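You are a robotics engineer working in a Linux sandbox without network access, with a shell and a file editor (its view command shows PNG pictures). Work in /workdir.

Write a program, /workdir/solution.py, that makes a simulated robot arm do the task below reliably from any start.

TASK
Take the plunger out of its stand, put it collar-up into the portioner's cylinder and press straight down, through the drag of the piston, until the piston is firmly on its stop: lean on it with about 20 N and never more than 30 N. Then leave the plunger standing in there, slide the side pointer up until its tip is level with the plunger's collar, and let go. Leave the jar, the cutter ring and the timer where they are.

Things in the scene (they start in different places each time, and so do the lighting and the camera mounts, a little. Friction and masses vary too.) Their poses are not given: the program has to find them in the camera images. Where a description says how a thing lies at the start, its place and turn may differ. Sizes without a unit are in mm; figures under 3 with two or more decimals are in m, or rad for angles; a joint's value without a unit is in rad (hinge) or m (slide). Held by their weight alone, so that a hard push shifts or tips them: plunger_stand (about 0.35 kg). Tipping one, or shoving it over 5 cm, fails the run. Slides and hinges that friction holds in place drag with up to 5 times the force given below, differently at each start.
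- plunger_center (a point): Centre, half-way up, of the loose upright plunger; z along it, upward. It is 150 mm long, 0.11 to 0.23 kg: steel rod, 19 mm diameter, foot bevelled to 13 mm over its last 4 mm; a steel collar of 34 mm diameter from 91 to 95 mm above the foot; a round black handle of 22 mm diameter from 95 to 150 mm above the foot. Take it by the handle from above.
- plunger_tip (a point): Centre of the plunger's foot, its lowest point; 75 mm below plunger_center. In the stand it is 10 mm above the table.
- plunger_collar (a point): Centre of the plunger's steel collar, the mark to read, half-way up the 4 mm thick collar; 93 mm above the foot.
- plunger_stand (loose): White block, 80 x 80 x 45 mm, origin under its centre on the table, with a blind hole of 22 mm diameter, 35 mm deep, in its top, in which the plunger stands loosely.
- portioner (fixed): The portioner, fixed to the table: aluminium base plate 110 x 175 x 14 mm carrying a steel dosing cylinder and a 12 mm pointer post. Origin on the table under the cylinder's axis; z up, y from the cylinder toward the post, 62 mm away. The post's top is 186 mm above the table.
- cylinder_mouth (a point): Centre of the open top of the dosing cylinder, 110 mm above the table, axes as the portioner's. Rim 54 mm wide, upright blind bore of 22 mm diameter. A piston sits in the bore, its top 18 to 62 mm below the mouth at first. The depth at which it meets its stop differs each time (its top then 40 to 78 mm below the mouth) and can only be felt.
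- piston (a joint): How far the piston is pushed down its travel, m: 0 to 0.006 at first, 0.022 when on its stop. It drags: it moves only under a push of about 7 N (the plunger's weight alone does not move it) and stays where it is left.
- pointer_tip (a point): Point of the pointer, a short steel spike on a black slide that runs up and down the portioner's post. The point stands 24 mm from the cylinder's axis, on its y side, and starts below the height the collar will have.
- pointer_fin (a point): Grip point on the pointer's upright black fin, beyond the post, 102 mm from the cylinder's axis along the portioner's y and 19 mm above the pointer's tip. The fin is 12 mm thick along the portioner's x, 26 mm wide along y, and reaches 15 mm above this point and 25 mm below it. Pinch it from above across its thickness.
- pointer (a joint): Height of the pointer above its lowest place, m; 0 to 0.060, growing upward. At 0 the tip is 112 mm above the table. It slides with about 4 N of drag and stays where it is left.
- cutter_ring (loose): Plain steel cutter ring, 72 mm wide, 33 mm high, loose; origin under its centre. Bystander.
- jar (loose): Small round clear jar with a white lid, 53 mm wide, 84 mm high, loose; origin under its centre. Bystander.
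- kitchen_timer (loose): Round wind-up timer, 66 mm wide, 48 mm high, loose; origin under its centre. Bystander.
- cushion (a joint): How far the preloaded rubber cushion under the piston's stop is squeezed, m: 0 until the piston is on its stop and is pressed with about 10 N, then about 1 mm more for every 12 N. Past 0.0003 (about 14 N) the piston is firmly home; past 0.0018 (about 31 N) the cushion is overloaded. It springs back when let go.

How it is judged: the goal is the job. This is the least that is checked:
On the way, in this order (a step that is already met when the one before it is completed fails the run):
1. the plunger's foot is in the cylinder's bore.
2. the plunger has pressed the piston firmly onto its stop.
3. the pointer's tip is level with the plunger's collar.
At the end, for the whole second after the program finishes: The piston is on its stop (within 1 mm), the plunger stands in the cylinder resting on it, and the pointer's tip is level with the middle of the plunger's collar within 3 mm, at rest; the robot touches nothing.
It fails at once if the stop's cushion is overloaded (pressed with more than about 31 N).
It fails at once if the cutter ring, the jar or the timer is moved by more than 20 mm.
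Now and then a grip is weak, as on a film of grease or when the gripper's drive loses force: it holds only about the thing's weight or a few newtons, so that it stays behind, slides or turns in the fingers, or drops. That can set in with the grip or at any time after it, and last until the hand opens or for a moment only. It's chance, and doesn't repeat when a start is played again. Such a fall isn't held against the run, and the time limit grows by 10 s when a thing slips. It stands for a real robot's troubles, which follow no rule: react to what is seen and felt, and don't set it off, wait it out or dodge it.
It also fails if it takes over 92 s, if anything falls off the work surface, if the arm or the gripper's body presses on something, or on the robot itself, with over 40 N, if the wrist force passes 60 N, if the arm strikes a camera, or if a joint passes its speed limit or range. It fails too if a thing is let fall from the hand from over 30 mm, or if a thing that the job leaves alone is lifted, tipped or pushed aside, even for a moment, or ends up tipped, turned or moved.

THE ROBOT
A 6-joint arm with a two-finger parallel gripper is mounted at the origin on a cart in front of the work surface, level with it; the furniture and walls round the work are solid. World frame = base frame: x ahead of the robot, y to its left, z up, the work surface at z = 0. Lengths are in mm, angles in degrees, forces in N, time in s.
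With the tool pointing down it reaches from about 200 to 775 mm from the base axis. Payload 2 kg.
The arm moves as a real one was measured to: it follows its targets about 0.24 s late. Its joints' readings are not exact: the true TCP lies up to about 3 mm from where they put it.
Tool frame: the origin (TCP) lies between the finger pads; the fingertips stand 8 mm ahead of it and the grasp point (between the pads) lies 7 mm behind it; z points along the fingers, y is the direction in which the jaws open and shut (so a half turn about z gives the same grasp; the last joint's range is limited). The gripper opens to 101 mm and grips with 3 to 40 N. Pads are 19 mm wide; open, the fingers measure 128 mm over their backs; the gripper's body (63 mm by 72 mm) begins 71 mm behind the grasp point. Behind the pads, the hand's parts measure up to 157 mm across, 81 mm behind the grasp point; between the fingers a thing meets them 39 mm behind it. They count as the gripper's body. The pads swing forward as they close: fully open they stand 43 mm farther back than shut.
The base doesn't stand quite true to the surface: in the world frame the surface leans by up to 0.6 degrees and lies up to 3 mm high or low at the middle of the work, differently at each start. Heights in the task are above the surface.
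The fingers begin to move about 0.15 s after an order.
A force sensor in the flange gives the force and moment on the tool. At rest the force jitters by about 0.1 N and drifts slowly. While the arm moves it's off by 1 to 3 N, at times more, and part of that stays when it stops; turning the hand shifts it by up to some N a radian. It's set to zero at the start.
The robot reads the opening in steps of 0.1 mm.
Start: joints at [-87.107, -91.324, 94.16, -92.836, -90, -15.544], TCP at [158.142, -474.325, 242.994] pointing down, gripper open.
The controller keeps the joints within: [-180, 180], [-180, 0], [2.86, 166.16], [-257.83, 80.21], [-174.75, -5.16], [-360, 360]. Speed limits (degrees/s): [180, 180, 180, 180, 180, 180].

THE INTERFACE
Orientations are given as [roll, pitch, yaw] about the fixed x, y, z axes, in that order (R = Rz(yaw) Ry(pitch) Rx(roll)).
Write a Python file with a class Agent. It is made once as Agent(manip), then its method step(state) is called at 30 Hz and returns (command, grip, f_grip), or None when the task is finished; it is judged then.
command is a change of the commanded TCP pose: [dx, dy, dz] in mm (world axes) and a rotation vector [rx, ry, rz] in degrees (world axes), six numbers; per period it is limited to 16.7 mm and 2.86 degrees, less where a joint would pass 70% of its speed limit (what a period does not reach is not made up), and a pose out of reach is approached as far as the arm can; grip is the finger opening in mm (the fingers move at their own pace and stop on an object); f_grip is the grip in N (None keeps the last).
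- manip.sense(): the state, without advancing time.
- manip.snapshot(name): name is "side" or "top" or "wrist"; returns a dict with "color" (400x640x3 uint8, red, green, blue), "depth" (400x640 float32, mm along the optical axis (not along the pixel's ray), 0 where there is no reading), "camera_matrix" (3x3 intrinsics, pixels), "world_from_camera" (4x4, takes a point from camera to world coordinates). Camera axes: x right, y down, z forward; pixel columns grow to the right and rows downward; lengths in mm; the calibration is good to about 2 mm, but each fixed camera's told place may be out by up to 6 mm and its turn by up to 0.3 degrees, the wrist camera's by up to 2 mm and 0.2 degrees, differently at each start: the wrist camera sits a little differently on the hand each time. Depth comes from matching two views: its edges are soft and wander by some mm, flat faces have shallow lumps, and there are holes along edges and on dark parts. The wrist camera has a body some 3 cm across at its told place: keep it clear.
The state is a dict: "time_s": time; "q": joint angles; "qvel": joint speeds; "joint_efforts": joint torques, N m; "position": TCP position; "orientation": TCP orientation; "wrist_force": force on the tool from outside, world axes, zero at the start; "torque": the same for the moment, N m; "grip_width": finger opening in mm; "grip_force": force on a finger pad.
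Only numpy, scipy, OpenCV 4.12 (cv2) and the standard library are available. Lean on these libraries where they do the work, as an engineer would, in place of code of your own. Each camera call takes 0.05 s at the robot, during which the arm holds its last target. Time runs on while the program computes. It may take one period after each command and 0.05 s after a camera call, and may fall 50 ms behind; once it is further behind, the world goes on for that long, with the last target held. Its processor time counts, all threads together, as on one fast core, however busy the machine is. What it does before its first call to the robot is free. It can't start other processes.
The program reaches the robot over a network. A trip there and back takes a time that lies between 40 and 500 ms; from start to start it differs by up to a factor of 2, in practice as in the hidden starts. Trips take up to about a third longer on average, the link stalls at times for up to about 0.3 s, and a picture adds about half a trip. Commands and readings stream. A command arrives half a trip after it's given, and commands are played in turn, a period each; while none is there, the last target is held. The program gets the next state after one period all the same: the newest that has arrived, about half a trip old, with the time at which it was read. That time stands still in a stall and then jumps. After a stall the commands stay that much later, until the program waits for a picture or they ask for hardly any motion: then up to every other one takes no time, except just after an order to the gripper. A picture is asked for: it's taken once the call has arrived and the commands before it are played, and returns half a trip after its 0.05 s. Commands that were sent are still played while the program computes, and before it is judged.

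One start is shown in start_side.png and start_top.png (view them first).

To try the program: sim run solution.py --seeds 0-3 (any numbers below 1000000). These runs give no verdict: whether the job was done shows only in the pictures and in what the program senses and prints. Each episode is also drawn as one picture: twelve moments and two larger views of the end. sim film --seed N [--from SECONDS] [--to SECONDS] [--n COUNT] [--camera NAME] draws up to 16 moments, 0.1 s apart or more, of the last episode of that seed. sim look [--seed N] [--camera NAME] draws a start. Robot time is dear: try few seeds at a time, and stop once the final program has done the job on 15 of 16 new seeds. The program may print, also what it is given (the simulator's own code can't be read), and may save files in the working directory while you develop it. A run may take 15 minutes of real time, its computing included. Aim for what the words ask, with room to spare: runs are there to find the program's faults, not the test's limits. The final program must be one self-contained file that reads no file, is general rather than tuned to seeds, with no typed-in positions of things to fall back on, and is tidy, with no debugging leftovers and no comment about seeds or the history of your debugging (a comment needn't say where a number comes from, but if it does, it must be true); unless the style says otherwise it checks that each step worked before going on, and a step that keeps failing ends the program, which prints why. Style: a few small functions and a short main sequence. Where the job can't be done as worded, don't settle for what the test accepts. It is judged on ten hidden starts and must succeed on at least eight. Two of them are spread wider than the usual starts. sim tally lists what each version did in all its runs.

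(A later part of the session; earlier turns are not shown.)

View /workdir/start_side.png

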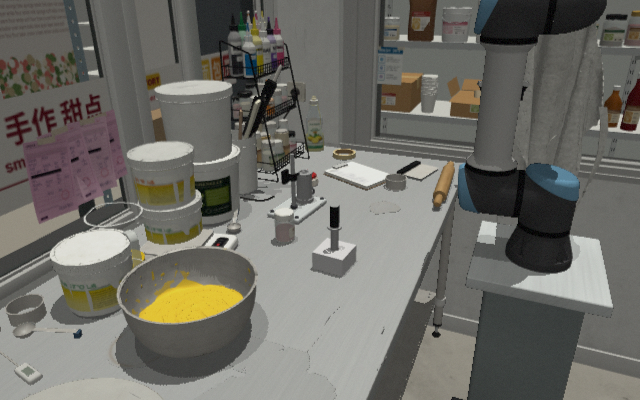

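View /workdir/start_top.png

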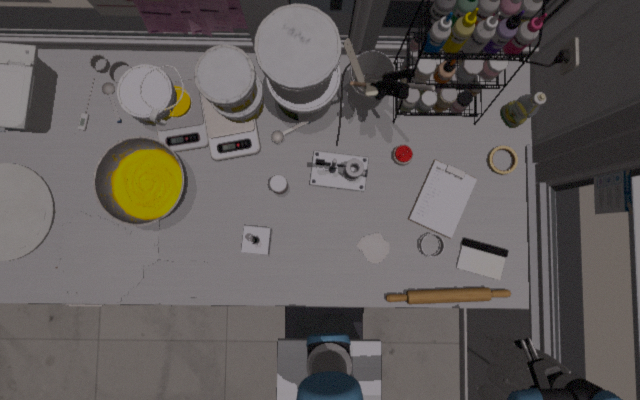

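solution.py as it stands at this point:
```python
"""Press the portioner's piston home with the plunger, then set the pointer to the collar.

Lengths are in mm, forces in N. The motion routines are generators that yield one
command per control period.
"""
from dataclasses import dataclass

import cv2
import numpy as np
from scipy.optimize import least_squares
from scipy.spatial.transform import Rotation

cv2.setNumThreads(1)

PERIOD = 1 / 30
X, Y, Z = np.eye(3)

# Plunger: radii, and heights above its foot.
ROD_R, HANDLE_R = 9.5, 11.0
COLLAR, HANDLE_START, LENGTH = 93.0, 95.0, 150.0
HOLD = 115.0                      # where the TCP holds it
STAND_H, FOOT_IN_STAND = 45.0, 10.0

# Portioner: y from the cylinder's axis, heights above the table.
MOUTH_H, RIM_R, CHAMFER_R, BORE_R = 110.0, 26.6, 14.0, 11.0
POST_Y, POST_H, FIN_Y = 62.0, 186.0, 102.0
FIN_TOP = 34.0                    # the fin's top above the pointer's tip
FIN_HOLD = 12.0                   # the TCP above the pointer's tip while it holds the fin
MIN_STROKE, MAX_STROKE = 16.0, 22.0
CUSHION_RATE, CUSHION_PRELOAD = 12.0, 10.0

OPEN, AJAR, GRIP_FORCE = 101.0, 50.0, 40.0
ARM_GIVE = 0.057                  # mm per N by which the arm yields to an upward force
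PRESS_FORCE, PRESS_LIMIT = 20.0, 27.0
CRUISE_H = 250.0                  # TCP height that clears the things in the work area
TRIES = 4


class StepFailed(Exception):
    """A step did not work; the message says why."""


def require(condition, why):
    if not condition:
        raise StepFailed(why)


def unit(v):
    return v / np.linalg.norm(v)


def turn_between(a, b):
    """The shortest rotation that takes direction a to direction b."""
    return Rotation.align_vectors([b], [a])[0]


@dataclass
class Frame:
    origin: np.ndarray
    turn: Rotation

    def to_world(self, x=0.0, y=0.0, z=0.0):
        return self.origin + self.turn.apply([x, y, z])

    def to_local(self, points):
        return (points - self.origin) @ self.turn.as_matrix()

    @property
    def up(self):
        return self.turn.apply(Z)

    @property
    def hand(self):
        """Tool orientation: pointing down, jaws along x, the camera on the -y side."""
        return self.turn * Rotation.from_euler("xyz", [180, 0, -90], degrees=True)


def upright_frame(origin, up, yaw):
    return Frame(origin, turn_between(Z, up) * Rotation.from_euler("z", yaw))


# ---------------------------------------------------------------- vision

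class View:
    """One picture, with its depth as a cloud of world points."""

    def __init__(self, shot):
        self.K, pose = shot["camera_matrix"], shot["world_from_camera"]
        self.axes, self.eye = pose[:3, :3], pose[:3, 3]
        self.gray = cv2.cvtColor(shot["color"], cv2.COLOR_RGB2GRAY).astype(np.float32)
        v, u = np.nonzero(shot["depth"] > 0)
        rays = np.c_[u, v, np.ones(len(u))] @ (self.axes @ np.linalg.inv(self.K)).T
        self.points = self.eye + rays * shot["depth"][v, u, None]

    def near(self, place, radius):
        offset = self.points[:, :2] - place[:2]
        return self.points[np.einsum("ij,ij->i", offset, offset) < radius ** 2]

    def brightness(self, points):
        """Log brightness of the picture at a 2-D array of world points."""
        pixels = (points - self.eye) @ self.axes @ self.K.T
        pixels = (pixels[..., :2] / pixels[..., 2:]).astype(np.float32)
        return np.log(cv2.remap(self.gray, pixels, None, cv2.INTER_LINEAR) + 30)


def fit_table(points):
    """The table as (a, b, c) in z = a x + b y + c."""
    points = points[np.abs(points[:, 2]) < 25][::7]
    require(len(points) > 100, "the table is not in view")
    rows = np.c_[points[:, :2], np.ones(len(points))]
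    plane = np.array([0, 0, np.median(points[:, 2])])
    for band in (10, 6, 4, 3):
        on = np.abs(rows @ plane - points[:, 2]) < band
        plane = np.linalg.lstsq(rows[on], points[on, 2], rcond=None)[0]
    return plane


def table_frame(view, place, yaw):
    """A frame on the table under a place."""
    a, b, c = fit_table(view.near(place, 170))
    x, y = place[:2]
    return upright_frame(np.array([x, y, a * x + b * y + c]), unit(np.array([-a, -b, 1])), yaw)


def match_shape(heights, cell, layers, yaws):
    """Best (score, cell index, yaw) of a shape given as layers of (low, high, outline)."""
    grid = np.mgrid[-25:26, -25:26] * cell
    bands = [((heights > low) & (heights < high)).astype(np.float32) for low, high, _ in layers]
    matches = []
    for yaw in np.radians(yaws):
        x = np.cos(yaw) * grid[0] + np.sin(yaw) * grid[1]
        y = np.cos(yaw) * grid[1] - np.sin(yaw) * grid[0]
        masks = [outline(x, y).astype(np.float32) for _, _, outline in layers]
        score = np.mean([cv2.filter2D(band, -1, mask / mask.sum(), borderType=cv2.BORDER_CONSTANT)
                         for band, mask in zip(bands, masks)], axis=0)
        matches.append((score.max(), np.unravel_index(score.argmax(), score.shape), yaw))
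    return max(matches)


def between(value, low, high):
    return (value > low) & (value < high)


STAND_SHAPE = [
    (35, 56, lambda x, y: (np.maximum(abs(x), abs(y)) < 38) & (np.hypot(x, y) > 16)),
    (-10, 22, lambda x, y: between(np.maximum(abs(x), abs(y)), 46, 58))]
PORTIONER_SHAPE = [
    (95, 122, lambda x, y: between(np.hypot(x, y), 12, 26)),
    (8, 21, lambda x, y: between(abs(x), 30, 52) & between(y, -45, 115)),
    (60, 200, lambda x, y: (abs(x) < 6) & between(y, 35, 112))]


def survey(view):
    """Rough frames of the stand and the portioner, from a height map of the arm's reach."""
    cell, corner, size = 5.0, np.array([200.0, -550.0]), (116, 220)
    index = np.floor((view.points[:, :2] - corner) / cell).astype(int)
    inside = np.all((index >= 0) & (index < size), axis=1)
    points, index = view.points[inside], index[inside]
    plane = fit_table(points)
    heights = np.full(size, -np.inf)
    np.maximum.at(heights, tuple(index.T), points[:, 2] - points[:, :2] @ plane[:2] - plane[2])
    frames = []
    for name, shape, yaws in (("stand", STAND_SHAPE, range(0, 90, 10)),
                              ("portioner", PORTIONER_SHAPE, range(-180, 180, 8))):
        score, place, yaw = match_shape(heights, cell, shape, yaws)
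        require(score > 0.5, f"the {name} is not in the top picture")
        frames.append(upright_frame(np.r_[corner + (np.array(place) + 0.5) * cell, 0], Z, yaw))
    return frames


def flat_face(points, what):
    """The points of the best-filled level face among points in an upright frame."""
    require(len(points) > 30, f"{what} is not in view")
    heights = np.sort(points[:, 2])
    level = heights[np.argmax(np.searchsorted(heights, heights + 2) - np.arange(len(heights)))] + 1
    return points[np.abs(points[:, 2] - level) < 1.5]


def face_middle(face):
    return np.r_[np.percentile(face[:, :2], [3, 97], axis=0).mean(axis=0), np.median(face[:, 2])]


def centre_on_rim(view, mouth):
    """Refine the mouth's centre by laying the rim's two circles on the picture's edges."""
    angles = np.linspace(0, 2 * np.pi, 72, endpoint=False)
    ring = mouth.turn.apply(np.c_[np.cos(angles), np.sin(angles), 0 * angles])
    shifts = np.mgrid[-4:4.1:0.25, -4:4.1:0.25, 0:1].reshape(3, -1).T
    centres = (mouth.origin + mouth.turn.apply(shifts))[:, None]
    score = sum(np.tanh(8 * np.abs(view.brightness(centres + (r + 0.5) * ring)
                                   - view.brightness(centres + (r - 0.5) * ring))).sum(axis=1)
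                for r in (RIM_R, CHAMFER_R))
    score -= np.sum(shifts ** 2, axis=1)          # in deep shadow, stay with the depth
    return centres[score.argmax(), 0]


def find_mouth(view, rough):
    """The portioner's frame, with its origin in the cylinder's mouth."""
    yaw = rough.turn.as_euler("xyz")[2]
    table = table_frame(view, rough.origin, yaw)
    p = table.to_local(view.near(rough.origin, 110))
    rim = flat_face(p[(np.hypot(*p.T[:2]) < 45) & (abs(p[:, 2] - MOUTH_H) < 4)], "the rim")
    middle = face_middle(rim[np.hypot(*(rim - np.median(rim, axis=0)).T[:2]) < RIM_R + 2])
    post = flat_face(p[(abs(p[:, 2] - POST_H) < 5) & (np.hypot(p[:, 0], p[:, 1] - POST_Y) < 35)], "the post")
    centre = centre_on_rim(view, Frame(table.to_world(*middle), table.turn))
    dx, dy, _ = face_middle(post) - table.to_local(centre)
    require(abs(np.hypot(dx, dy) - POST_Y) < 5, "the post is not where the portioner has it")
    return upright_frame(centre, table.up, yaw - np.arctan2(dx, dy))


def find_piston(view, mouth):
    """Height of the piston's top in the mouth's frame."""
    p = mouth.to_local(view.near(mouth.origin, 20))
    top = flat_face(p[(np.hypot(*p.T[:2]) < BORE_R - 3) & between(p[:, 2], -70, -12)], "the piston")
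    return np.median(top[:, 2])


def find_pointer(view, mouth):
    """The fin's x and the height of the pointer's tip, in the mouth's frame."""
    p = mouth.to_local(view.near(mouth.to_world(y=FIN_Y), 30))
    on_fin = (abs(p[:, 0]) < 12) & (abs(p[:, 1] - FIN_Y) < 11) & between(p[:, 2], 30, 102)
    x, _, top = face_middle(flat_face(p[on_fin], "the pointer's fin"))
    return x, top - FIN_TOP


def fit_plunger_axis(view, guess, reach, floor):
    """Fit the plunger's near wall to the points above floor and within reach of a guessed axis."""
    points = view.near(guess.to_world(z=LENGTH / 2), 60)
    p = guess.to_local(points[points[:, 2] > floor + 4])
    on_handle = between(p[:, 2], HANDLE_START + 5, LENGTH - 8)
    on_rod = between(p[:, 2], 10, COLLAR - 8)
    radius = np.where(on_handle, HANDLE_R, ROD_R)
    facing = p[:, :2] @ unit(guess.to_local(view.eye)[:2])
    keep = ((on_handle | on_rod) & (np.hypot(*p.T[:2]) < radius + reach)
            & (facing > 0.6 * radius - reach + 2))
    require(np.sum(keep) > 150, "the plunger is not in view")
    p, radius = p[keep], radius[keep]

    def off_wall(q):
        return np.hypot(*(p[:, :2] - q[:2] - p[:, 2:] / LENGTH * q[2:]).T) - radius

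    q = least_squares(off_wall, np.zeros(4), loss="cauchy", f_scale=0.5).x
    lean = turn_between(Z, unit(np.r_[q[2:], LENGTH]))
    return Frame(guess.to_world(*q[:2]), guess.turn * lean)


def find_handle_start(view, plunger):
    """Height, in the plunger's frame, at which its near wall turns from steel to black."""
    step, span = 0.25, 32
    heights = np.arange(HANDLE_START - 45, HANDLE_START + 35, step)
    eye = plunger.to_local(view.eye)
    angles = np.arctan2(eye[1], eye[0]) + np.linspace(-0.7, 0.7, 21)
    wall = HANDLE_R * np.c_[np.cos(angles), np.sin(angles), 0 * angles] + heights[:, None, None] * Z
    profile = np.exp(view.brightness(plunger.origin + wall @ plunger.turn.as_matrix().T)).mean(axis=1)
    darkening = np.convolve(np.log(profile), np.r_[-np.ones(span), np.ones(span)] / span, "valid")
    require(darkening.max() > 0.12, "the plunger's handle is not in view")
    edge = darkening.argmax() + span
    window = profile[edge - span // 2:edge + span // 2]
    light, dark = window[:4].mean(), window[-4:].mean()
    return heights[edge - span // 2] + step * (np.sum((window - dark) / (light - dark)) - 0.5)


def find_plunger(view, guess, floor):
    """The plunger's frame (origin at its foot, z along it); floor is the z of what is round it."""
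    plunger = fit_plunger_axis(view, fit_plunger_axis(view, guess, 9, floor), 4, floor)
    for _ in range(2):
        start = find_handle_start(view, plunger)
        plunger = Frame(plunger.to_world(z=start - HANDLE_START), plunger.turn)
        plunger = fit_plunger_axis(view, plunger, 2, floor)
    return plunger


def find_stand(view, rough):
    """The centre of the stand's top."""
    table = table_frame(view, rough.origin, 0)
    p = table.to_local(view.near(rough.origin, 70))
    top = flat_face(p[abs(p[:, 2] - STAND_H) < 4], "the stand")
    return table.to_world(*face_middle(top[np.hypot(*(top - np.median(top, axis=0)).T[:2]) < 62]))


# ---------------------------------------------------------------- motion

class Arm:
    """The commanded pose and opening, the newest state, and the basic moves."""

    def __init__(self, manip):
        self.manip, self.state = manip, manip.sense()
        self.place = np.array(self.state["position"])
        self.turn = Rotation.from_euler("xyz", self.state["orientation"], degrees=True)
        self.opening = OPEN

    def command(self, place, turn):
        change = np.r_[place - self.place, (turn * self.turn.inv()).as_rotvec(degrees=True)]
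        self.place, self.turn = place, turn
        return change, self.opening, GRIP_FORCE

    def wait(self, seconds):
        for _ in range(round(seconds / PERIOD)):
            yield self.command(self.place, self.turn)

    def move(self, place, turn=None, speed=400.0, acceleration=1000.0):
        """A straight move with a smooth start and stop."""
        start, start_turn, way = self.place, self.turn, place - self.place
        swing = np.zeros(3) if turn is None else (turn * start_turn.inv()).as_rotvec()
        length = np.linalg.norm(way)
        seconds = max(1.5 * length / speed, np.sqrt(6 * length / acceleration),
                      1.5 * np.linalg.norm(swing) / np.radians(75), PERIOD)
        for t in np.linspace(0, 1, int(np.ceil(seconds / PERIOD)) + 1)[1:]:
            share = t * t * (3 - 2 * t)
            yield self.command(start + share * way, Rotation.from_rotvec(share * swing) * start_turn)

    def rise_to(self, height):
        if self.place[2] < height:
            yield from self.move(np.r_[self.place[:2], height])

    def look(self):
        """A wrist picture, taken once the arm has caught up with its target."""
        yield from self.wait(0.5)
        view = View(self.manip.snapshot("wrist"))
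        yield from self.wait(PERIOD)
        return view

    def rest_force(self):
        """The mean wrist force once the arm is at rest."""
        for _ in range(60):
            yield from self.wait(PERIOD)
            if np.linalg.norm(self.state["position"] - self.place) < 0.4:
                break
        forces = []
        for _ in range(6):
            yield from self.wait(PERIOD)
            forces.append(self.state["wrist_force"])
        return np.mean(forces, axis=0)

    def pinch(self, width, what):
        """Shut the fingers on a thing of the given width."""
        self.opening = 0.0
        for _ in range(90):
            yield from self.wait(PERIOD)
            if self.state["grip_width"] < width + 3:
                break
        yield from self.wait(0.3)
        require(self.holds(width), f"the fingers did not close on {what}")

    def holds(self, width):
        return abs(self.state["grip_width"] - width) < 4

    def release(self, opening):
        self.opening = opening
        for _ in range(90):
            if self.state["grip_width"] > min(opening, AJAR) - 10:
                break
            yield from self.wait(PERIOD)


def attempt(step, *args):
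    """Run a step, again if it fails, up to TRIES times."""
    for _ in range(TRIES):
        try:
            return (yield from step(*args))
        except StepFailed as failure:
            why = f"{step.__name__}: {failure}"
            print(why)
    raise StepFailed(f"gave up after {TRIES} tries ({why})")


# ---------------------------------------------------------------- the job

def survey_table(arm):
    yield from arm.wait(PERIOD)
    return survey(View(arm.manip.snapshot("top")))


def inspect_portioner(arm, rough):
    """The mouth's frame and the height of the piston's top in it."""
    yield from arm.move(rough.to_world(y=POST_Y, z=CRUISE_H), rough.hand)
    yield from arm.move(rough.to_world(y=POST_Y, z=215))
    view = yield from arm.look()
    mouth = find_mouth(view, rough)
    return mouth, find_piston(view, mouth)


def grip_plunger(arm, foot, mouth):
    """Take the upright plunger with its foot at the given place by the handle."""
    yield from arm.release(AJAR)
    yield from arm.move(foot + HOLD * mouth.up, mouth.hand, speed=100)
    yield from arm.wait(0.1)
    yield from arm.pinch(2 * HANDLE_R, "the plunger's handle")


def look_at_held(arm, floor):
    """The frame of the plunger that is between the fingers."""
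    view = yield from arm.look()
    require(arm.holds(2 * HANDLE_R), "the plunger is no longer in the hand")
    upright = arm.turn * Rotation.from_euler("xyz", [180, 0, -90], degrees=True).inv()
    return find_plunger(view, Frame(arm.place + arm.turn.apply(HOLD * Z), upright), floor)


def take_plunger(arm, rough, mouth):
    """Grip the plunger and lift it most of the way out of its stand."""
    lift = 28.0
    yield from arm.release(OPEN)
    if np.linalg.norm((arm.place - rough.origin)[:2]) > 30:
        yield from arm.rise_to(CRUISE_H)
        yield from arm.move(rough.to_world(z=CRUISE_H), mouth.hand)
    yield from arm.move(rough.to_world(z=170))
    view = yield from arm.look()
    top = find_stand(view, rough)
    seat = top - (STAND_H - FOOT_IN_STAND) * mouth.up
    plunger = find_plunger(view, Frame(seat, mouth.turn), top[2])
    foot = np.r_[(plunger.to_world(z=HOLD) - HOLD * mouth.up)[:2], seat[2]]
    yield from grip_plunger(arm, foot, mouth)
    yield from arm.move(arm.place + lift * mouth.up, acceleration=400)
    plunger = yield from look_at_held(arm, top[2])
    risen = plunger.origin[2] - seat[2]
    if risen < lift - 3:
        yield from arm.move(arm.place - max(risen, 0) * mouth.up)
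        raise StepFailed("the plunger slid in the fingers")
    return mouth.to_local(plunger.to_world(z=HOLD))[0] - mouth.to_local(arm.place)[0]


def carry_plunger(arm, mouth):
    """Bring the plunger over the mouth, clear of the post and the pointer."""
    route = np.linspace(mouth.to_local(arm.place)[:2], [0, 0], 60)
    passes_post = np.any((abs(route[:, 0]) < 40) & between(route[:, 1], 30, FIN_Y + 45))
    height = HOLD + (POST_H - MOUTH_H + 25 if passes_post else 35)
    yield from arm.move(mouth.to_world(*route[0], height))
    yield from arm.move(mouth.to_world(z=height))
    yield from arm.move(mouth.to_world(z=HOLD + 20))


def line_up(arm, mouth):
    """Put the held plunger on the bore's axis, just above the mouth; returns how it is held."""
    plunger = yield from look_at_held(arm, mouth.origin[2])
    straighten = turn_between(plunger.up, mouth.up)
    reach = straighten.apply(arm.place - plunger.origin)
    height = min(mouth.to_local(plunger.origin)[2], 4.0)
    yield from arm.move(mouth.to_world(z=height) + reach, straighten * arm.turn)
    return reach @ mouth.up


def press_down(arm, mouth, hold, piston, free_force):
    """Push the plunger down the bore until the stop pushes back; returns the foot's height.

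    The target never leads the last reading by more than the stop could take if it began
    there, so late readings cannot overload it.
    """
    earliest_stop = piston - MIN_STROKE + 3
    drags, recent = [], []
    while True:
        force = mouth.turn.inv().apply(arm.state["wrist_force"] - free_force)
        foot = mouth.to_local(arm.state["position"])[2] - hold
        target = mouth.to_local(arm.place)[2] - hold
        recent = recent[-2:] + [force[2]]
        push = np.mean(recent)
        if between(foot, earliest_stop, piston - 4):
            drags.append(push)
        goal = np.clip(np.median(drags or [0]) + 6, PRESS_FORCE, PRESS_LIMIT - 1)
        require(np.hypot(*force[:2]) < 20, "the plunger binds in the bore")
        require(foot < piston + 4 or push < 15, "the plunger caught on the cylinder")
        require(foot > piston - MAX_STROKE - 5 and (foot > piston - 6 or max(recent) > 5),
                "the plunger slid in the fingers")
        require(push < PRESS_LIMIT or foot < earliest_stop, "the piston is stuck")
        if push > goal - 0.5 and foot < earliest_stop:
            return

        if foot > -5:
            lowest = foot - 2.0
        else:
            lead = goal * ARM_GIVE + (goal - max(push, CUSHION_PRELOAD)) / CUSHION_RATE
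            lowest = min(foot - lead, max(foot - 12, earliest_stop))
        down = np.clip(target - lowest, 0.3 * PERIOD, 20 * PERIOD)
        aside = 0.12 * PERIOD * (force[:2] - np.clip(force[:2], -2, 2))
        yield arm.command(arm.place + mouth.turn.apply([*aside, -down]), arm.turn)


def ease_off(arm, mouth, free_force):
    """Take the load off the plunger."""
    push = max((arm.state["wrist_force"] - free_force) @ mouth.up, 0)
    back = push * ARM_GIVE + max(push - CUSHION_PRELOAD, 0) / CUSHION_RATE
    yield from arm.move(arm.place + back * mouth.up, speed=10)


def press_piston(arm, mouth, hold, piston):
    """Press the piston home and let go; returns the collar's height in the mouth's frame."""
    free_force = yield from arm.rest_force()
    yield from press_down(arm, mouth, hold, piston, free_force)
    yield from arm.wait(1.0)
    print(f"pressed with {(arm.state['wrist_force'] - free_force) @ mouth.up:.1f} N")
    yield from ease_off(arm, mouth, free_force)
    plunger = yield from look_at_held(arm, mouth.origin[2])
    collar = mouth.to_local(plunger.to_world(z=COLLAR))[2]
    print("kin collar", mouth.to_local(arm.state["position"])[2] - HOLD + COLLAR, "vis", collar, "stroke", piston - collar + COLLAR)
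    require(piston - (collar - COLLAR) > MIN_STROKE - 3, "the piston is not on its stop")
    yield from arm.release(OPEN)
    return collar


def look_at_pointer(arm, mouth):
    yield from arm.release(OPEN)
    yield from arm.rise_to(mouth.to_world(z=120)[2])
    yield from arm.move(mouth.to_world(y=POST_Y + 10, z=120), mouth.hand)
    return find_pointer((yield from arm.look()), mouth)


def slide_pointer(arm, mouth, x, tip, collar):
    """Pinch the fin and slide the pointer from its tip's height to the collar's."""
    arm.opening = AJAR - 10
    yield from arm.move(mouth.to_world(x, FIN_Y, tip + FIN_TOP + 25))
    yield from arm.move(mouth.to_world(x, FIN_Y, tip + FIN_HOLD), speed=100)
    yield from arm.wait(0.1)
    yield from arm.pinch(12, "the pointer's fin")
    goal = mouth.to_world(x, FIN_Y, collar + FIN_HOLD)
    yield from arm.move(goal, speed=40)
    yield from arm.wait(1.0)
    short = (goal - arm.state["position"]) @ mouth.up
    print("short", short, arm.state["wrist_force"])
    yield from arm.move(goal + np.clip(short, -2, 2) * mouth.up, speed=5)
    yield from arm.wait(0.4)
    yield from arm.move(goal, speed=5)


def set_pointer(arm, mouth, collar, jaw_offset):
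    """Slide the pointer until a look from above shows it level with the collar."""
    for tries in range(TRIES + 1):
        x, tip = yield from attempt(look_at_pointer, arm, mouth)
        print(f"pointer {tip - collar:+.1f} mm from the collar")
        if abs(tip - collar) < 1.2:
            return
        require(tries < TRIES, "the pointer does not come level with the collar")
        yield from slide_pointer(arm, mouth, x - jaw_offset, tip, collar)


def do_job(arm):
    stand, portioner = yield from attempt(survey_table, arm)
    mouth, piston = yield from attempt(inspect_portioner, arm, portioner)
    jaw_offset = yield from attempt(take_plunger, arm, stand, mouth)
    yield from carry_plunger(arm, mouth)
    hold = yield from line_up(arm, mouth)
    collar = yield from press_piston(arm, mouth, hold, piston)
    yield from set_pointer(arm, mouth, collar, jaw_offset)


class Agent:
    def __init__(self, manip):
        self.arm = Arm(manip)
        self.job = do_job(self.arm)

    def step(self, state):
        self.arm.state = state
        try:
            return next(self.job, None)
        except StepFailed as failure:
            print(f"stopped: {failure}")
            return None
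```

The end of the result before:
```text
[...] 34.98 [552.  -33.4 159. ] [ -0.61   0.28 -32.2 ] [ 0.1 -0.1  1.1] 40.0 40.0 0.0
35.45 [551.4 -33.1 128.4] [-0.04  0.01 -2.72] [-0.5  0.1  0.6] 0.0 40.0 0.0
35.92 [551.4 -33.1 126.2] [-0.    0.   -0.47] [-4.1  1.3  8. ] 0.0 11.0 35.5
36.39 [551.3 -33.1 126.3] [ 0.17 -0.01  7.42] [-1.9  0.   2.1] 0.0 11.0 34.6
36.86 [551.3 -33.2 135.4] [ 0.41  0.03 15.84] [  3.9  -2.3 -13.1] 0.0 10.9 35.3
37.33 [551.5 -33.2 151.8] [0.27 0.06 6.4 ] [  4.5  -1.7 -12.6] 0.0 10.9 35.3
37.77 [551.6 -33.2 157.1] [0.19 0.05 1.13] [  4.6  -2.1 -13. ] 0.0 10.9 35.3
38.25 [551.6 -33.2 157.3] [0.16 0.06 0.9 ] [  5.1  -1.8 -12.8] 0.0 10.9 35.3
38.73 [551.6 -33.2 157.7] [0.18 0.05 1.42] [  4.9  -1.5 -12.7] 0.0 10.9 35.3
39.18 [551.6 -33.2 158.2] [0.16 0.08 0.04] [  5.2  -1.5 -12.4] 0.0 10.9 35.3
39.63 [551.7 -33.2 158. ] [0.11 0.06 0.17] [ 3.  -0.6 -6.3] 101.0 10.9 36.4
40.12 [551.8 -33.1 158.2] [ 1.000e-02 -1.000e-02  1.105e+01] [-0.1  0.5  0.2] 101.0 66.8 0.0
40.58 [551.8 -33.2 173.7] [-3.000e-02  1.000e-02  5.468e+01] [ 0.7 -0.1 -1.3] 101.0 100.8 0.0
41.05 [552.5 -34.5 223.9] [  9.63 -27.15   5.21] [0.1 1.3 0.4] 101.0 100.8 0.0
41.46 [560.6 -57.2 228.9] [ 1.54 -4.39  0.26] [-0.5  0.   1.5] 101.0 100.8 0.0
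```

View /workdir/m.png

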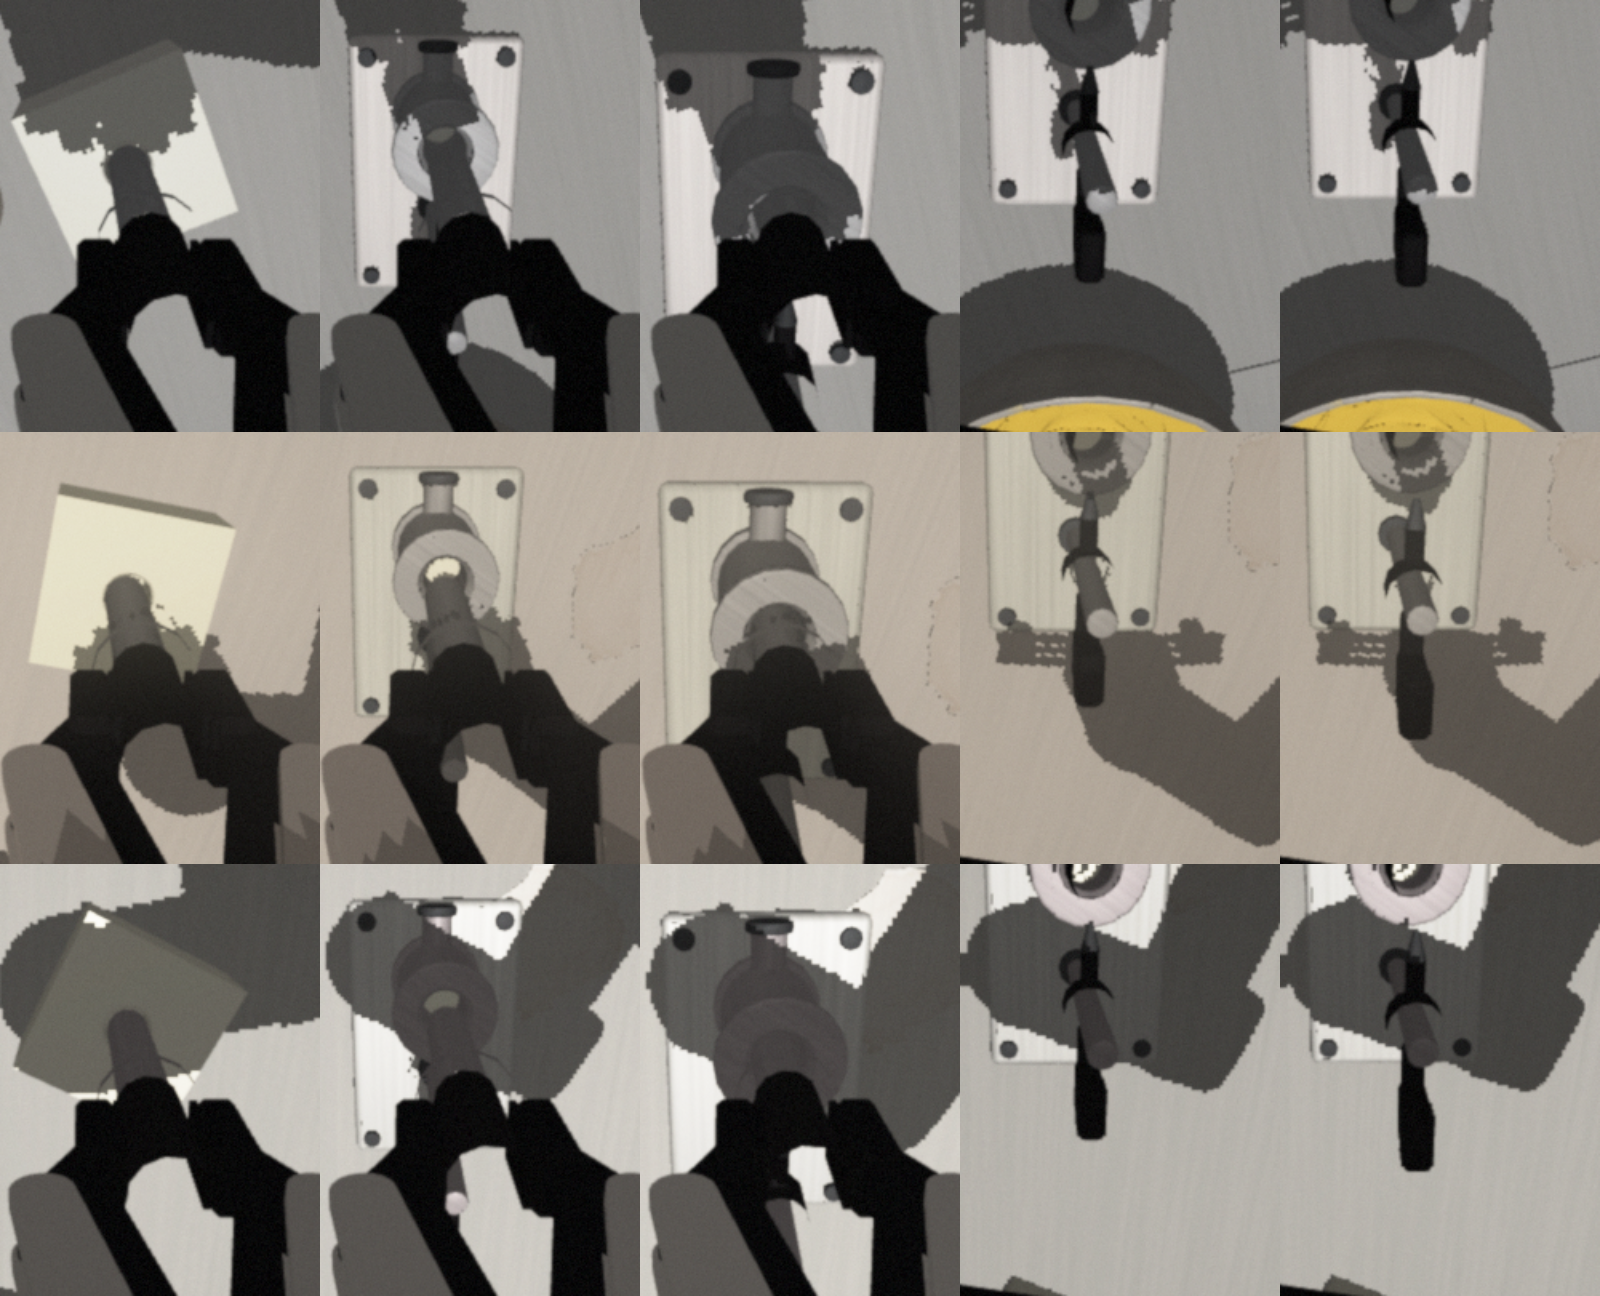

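```bash
cd /workdir; python3 - <<'E'
s=open('solution.py').read()
a=s.index('def press_down'); b=s.index('class Agent')
s=s[:a]+'''def press_down(arm, mouth, hold, piston, free_force):
    """Push the plunger down the bore until the stop pushes back.

    Readings come late, so the target never leads the last one by more than the piston's
    free stroke or, where the stop may begin, by more than its cushion can take.
    """
    touch, first_foot = 0.0, mouth.to_local(arm.place)[2] - hold
    drags, recent = [], []
    while True:
        force = mouth.turn.inv().apply(arm.state["wrist_force"] - free_force)
        foot = mouth.to_local(arm.state["position"])[2] - hold
        recent = recent[-2:] + [force[2]]
        push = np.mean(recent)
        if max(recent) < 5 and foot > piston:
            touch = foot
        earliest_stop = max(touch, piston) - MIN_STROKE + 3
        if between(foot, earliest_stop, min(piston, first_foot) - 4):
            drags.append(push)
        goal = np.clip(np.median(drags or [0]) + 6, PRESS_FORCE, PRESS_LIMIT - 1)
        if push > goal - 0.5 and foot < earliest_stop:
            return
        require(arm.holds(2 * HANDLE_R), "the plunger is no longer in the hand")
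        require(np.hypot(*force[:2]) < 20 and push < PRESS_LIMIT, "the plunger binds in the bore")
        require(foot < -6 or push < 10, "the plunger caught on the rim")
        require(foot > piston - MAX_STROKE - 6 and (push > 4 or foot > min(piston, first_foot) - 8),
                "the plunger slid in the fingers")

        lead = goal * ARM_GIVE + (goal - max(push, CUSHION_PRELOAD)) / CUSHION_RATE
        lowest = foot - 2 if foot > -5 else min(foot - lead, max(foot - 12, earliest_stop))
        down = np.clip(mouth.to_local(arm.place)[2] - hold - lowest, 0.4 * PERIOD, 20 * PERIOD)
        aside = 0.12 * PERIOD * (force[:2] - np.clip(force[:2], -2, 2))
        yield arm.command(arm.place + mouth.turn.apply([*aside, -down]), arm.turn)


def lean_on_piston(arm, mouth, hold, piston):
    """Press, keep the load for a second and take it off again; returns whether the stop was felt."""
    free_force = yield from arm.rest_force()
    try:
        yield from press_down(arm, mouth, hold, piston, free_force)
        yield from arm.wait(1.0)
        push = (arm.state["wrist_force"] - free_force) @ mouth.up
        print(f"pressed with {push:.1f} N")
    except StepFailed as failure:
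        push = 0.0
        print(f"press_down: {failure}")
    yield from arm.move(arm.state["position"] + mouth.up, speed=50)
    return push > PRESS_FORCE - 3


def look_at_plunger(arm, mouth, piston):
    """Let go and view the plunger in the cylinder at a slant; returns its foot's height."""
    guess = Frame(mouth.to_world(z=piston - MIN_STROKE), mouth.turn)
    slant = Rotation.from_rotvec(mouth.turn.apply(np.radians(30) * X))
    yield from arm.release(OPEN)
    yield from arm.move(guess.to_world(y=-35, z=COLLAR + 40), slant * mouth.hand)
    view = yield from arm.look()
    p = mouth.to_local(view.near(mouth.origin, 30))
    rim = flat_face(p[between(np.hypot(*p.T[:2]), CHAMFER_R + 2, RIM_R - 2) & (abs(p[:, 2]) < 5)], "the rim")
    plunger = find_plunger(view, guess, mouth.origin[2])
    return mouth.to_local(plunger.to_world(z=COLLAR))[2] - np.median(rim[:, 2]) - COLLAR


def press_piston(arm, mouth, hold, piston):
    """Press the piston home, with a new grip if need be; returns the collar's height."""
    for _ in range(TRIES):
        felt_stop = yield from lean_on_piston(arm, mouth, hold, piston)
        if arm.holds(2 * HANDLE_R) and mouth.to_local(arm.place)[2] - hold > -8:
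            yield from arm.move(mouth.to_world(z=hold + 15))
            hold = yield from line_up(arm, mouth)
            continue
        print("kin foot", mouth.to_local(arm.state["position"])[2] - hold, mouth.to_local(arm.state["position"])[2] - HOLD)
        foot = yield from attempt(look_at_plunger, arm, mouth, piston)
        print(f"piston pushed {piston - foot:.1f} mm", foot)
        if felt_stop and piston - foot > MIN_STROKE - 2:
            return foot + COLLAR
        yield from arm.move(mouth.to_world(z=foot + HOLD + 15), mouth.hand)
        yield from attempt(grip_plunger, arm, mouth.to_world(z=foot), mouth)
        yield from arm.move(arm.place + 3 * mouth.up)
        hold = HOLD
    raise StepFailed("the piston could not be pressed onto its stop")


def look_at_pointer(arm, mouth):
    yield from arm.release(OPEN)
    yield from arm.move(np.r_[arm.place[:2], mouth.to_world(z=120)[2]], mouth.hand)
    yield from arm.move(mouth.to_world(y=POST_Y + 10, z=120))
    return find_pointer((yield from arm.look()), mouth)


def slide_pointer(arm, mouth, x, tip, collar):
    """Pinch the fin and slide the pointer from its tip's height to the collar's."""
    arm.opening = AJAR - 10
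    yield from arm.move(mouth.to_world(x, FIN_Y, max(tip + FIN_TOP + 25, 90)))
    yield from arm.move(mouth.to_world(x, FIN_Y, tip + FIN_HOLD), speed=100)
    yield from arm.wait(0.1)
    yield from arm.pinch(FIN_THICKNESS, "the pointer's fin")
    goal = mouth.to_world(x, FIN_Y, collar + FIN_HOLD + (PAD_GIVE if collar > tip else 0))
    yield from arm.move(goal, speed=40)
    yield from arm.wait(1.0)
    short = np.clip((goal - arm.state["position"]) @ mouth.up, -2, 2)
    print("short", short, arm.state["wrist_force"])
    yield from arm.move(goal + short * mouth.up, speed=5)
    yield from arm.wait(0.4)
    yield from arm.move(goal - short * mouth.up / 2, speed=5)


def set_pointer(arm, mouth, collar, jaw_offset):
    """Slide the pointer until a look from above shows it level with the collar."""
    for tries in range(TRIES + 1):
        x, tip = yield from attempt(look_at_pointer, arm, mouth)
        print(f"pointer {tip - collar:+.1f} mm from the collar")
        if abs(tip - collar) < 1.0:
            return
        require(tries < TRIES, "the pointer does not come level with the collar")
        yield from slide_pointer(arm, mouth, x - jaw_offset, tip, collar)


def do_job(arm):
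    stand, portioner = yield from attempt(survey_table, arm)
    mouth, piston = yield from attempt(inspect_portioner, arm, portioner)
    jaw_offset = yield from attempt(take_plunger, arm, stand, mouth)
    yield from carry_plunger(arm, mouth)
    hold = yield from line_up(arm, mouth)
    collar = yield from press_piston(arm, mouth, hold, piston)
    yield from set_pointer(arm, mouth, collar, jaw_offset)


'''+s[b:]
s=s.replace("PRESS_FORCE, PRESS_LIMIT =","PAD_GIVE = 1.0                    # how far the fin stays behind the hand when it is pulled up\nPRESS_FORCE, PRESS_LIMIT =")
s=s.replace("FIN_TOP = 34.0 ","FIN_THICKNESS = 12.0\nFIN_TOP = 34.0 ")
open('solution.py','w').write(s)
h=open('hook.py').read()
h=h.replace("_A=Agent","""_job=do_job; _ip=inspect_portioner; KEEP={}
def inspect_portioner(*a):
    KEEP['m']=yield from _ip(*a); LOG['mouth']=(KEEP['m'][0].origin,KEEP['m'][0].turn.as_matrix()); return KEEP['m']
def do_job(arm):
    yield from _job(arm); print('DONE')
    if AUDIT:
        m=KEEP['m'][0]
        yield from arm.move(m.to_world(0,40,150))
        R=Rotation.from_rotvec(m.turn.apply(np.radians(-40)*Y))*m.turn*Rotation.from_euler('xyz',[180,0,-180],degrees=True)
        yield from arm.move(m.to_world(-30,40,150),R); yield from arm.move(m.to_world(-30,40,75))
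        yield from arm.look()
_A=Agent""")
open('hook.py','w').write(h)
E
(cat solution.py; echo AUDIT=True; cat hook.py) > dev.py; sim run dev.py --seeds 4-9
```

```text
seed 4: ran (42.56 s, 0.51 s of it while the program computed)
  peaks (forces smoothed over 0.04 s; joint_speed as a share of its limit): {'wrist_N': 18.57, 'joint_speed': 0.41}
  printed:
    4.8 find_mouth [559.24  98.71 108.56] [ -0.1    0.34 -13.32]
    4.8 find_piston -43.14
    8.2 find_plunger [-1.19  4.94  1.44] [-0.72  5.43  1.43]
    11.2 find_plunger [-0.55  0.18  0.73] [-0.02  0.09  0.73]
    14.4 find_plunger [-0.66 -0.19  1.3 ] [-0.08  0.02  1.3 ]
    24.6 pressed with 20.2 N
    24.7 kin foot -58.44 -59.74
    26.6 find_plunger [0.47 2.11 2.46] [-0.06  1.71  2.46]
    26.6 piston pushed 14.5 mm -57.65
    28.9 find_pointer 0.42 7.37
    28.9 pointer -28.0 mm from the collar
    33.5 short 0.99 [  5.31   3.03 -12.96]
    37.1 find_pointer 0.47 35.57
    37.1 pointer +0.2 mm from the collar
    37.1 DONE
    41.1 log 502541
seed 5: ran (43.08 s, 0.63 s of it while the program computed)
  peaks (forces smoothed over 0.04 s; joint_speed as a share of its limit): {'wrist_N': 19.39, 'joint_speed': 0.37}
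  printed:
    4.3 find_mouth [422.62 -86.48 103.78] [ 0.51  0.17 -7.09]
    4.3 find_piston -49.0
    7.5 find_plunger [1.94 1.99 1.48] [0.56 2.74 1.47]
    10.7 find_plunger [-0.07 -0.53 -0.02] [-0.88 -0.19 -0.02]
    14.6 find_plunger [-0.11 -0.49  1.39] [-0.57 -0.08  1.39]
    25.2 pressed with 21.2 N
    25.3 kin foot -67.72 -69.11
    27.3 find_plunger [ 0.94  1.67 -1.44] [-0.59  1.58 -1.45]
    27.3 piston pushed 18.1 mm -67.14
    29.5 find_pointer -0.37 4.73
    29.5 pointer -21.1 mm from the collar
    33.9 short 0.62 [  7.01  -2.56 -13.07]
    37.5 find_pointer -0.36 26.36
    37.5 pointer +0.5 mm from the collar
    37.5 DONE
    41.6 log 468951
seed 6: ran (44.65 s, 0.57 s of it while the program computed)
  peaks (forces smoothed over 0.04 s; joint_speed as a share of its limit): {'wrist_N': 19.49, 'joint_speed': 0.45}
  printed:
    5.2 find_mouth [469.87 249.85 112.81] [ 0.1   0.39 -3.8 ]
    5.2 find_piston -23.33
    8.8 find_plunger [-0.67  2.18  1.35] [-0.13  2.52  1.34]
    11.8 find_plunger [-0.47  0.59 -0.08] [-1.02  0.18 -0.08]
    15.2 find_plunger [-0.36  0.17  0.92] [-0.84  0.02  0.91]
    26.1 pressed with 20.4 N
    26.3 kin foot -44.99 -45.91
    28.1 find_plunger [ 1.06  0.   -5.5 ] [ 0.15  0.07 -5.5 ]
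    28.1 piston pushed 21.7 mm -45.01
    30.4 find_pointer 0.11 3.26
    30.4 pointer -44.7 mm from the collar
    35.7 short 0.94 [  1.94   1.19 -10.91]
    39.2 find_pointer -0.2 47.84
    39.2 pointer -0.2 mm from the collar
    39.2 DONE
    43.2 log 486729
seed 7: ran (41.34 s, 0.53 s of it while the program computed)
  peaks (forces smoothed over 0.04 s; joint_speed as a share of its limit): {'wrist_N': 19.29, 'joint_speed': 0.39}
  printed:
    3.9 find_mouth [ 421.04 -150.29  106.86] [ 0.76 -0.08 -9.  ]
    3.9 find_piston -50.53
    7.0 find_plunger [-1.11  1.78  0.74] [-1.04  4.06  0.72]
    10.1 find_plunger [ 0.14 -0.73  0.15] [ 0.11 -0.48  0.15]
    14.0 find_plunger [ 0.03 -0.54  2.84] [ 0.32 -0.39  2.84]
    23.8 pressed with 20.9 N
    23.9 kin foot -64.55 -67.39
    25.9 find_plunger [0.16 0.02 1.74] [-0.29 -0.18  1.74]
    25.9 piston pushed 15.4 mm -65.93
    28.2 find_pointer -0.49 6.5
    28.2 pointer -20.6 mm from the collar
    32.6 short 0.3 [ 3.31 -2.32 -6.45]
    35.8 find_pointer -0.28 27.5
    35.8 pointer +0.4 mm from the collar
    35.8 DONE
    39.9 log 486794
seed 8: ran (44.48 s, 0.47 s of it while the program computed)
  peaks (forces smoothed over 0.04 s; joint_speed as a share of its limit): {'wrist_N': 18.47, 'joint_speed': 0.39}
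  printed:
    4.9 find_mouth [470.59 191.49 109.55] [1.000e-02 3.900e-01 1.075e+01]
    4.9 find_piston -46.88
    8.6 find_plunger [1.21 6.25 0.66] [0.62 6.02 0.65]
    11.7 find_plunger [ 0.01  0.63 -0.72] [ 0.54  0.34 -0.72]
    15.2 find_plunger [-0.39  0.22  0.19] [0.53 0.21 0.18]
    26.8 pressed with 20.4 N
    26.9 kin foot -67.95 -68.14
    28.8 find_plunger [ 0.81 -0.13 -3.54] [ 0.27 -0.19 -3.54]
    28.8 piston pushed 20.0 mm -66.86
    31.1 find_pointer 0.19 5.3
    31.1 pointer -20.8 mm from the collar
    35.5 short 0.79 [  5.97   3.   -12.89]
    39.0 find_pointer 0.17 26.3
    39.0 pointer +0.2 mm from the collar
    39.0 DONE
    43.0 log 472530
seed 9: stopped at 33.15 s: the force at the wrist passed 60 N (33.15 s, 0.54 s of it while the program computed)
  peaks (forces smoothed over 0.04 s; joint_speed as a share of its limit): {'wrist_N': 61.64, 'joint_speed': 0.34}
  printed:
    4.4 find_mouth [568.32 -47.24 108.23] [-0.2   0.58 10.47]
    4.4 find_piston -54.62
    7.4 find_plunger [-1.43  1.38  1.12] [-0.77  1.94  1.12]
    10.5 find_plunger [-2.09 -0.34 -0.34] [-1.22  0.49 -0.34]
    14.4 find_plunger [-1.67 -0.16  0.59] [-1.02  0.56  0.58]
    25.7 pressed with 20.4 N
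    25.8 kin foot -74.89 -75.47
    27.6 find_plunger [  2.5    4.73 -27.97] [ -0.06   0.95 -28.06]
    27.6 piston pushed 44.6 mm -99.17
    29.9 find_pointer -0.45 6.16
    29.9 pointer +12.3 mm from the collar
seed 4 drawn, picture: /workdir/pics/film_19_4.png
seed 5 drawn, picture: /workdir/pics/film_19_5.png
seed 6 drawn, picture: /workdir/pics/film_19_6.png
seed 7 drawn, picture: /workdir/pics/film_19_7.png
seed 8 drawn, picture: /workdir/pics/film_19_8.png
seed 9 drawn, picture: /workdir/pics/film_19_9.png
6 run
```

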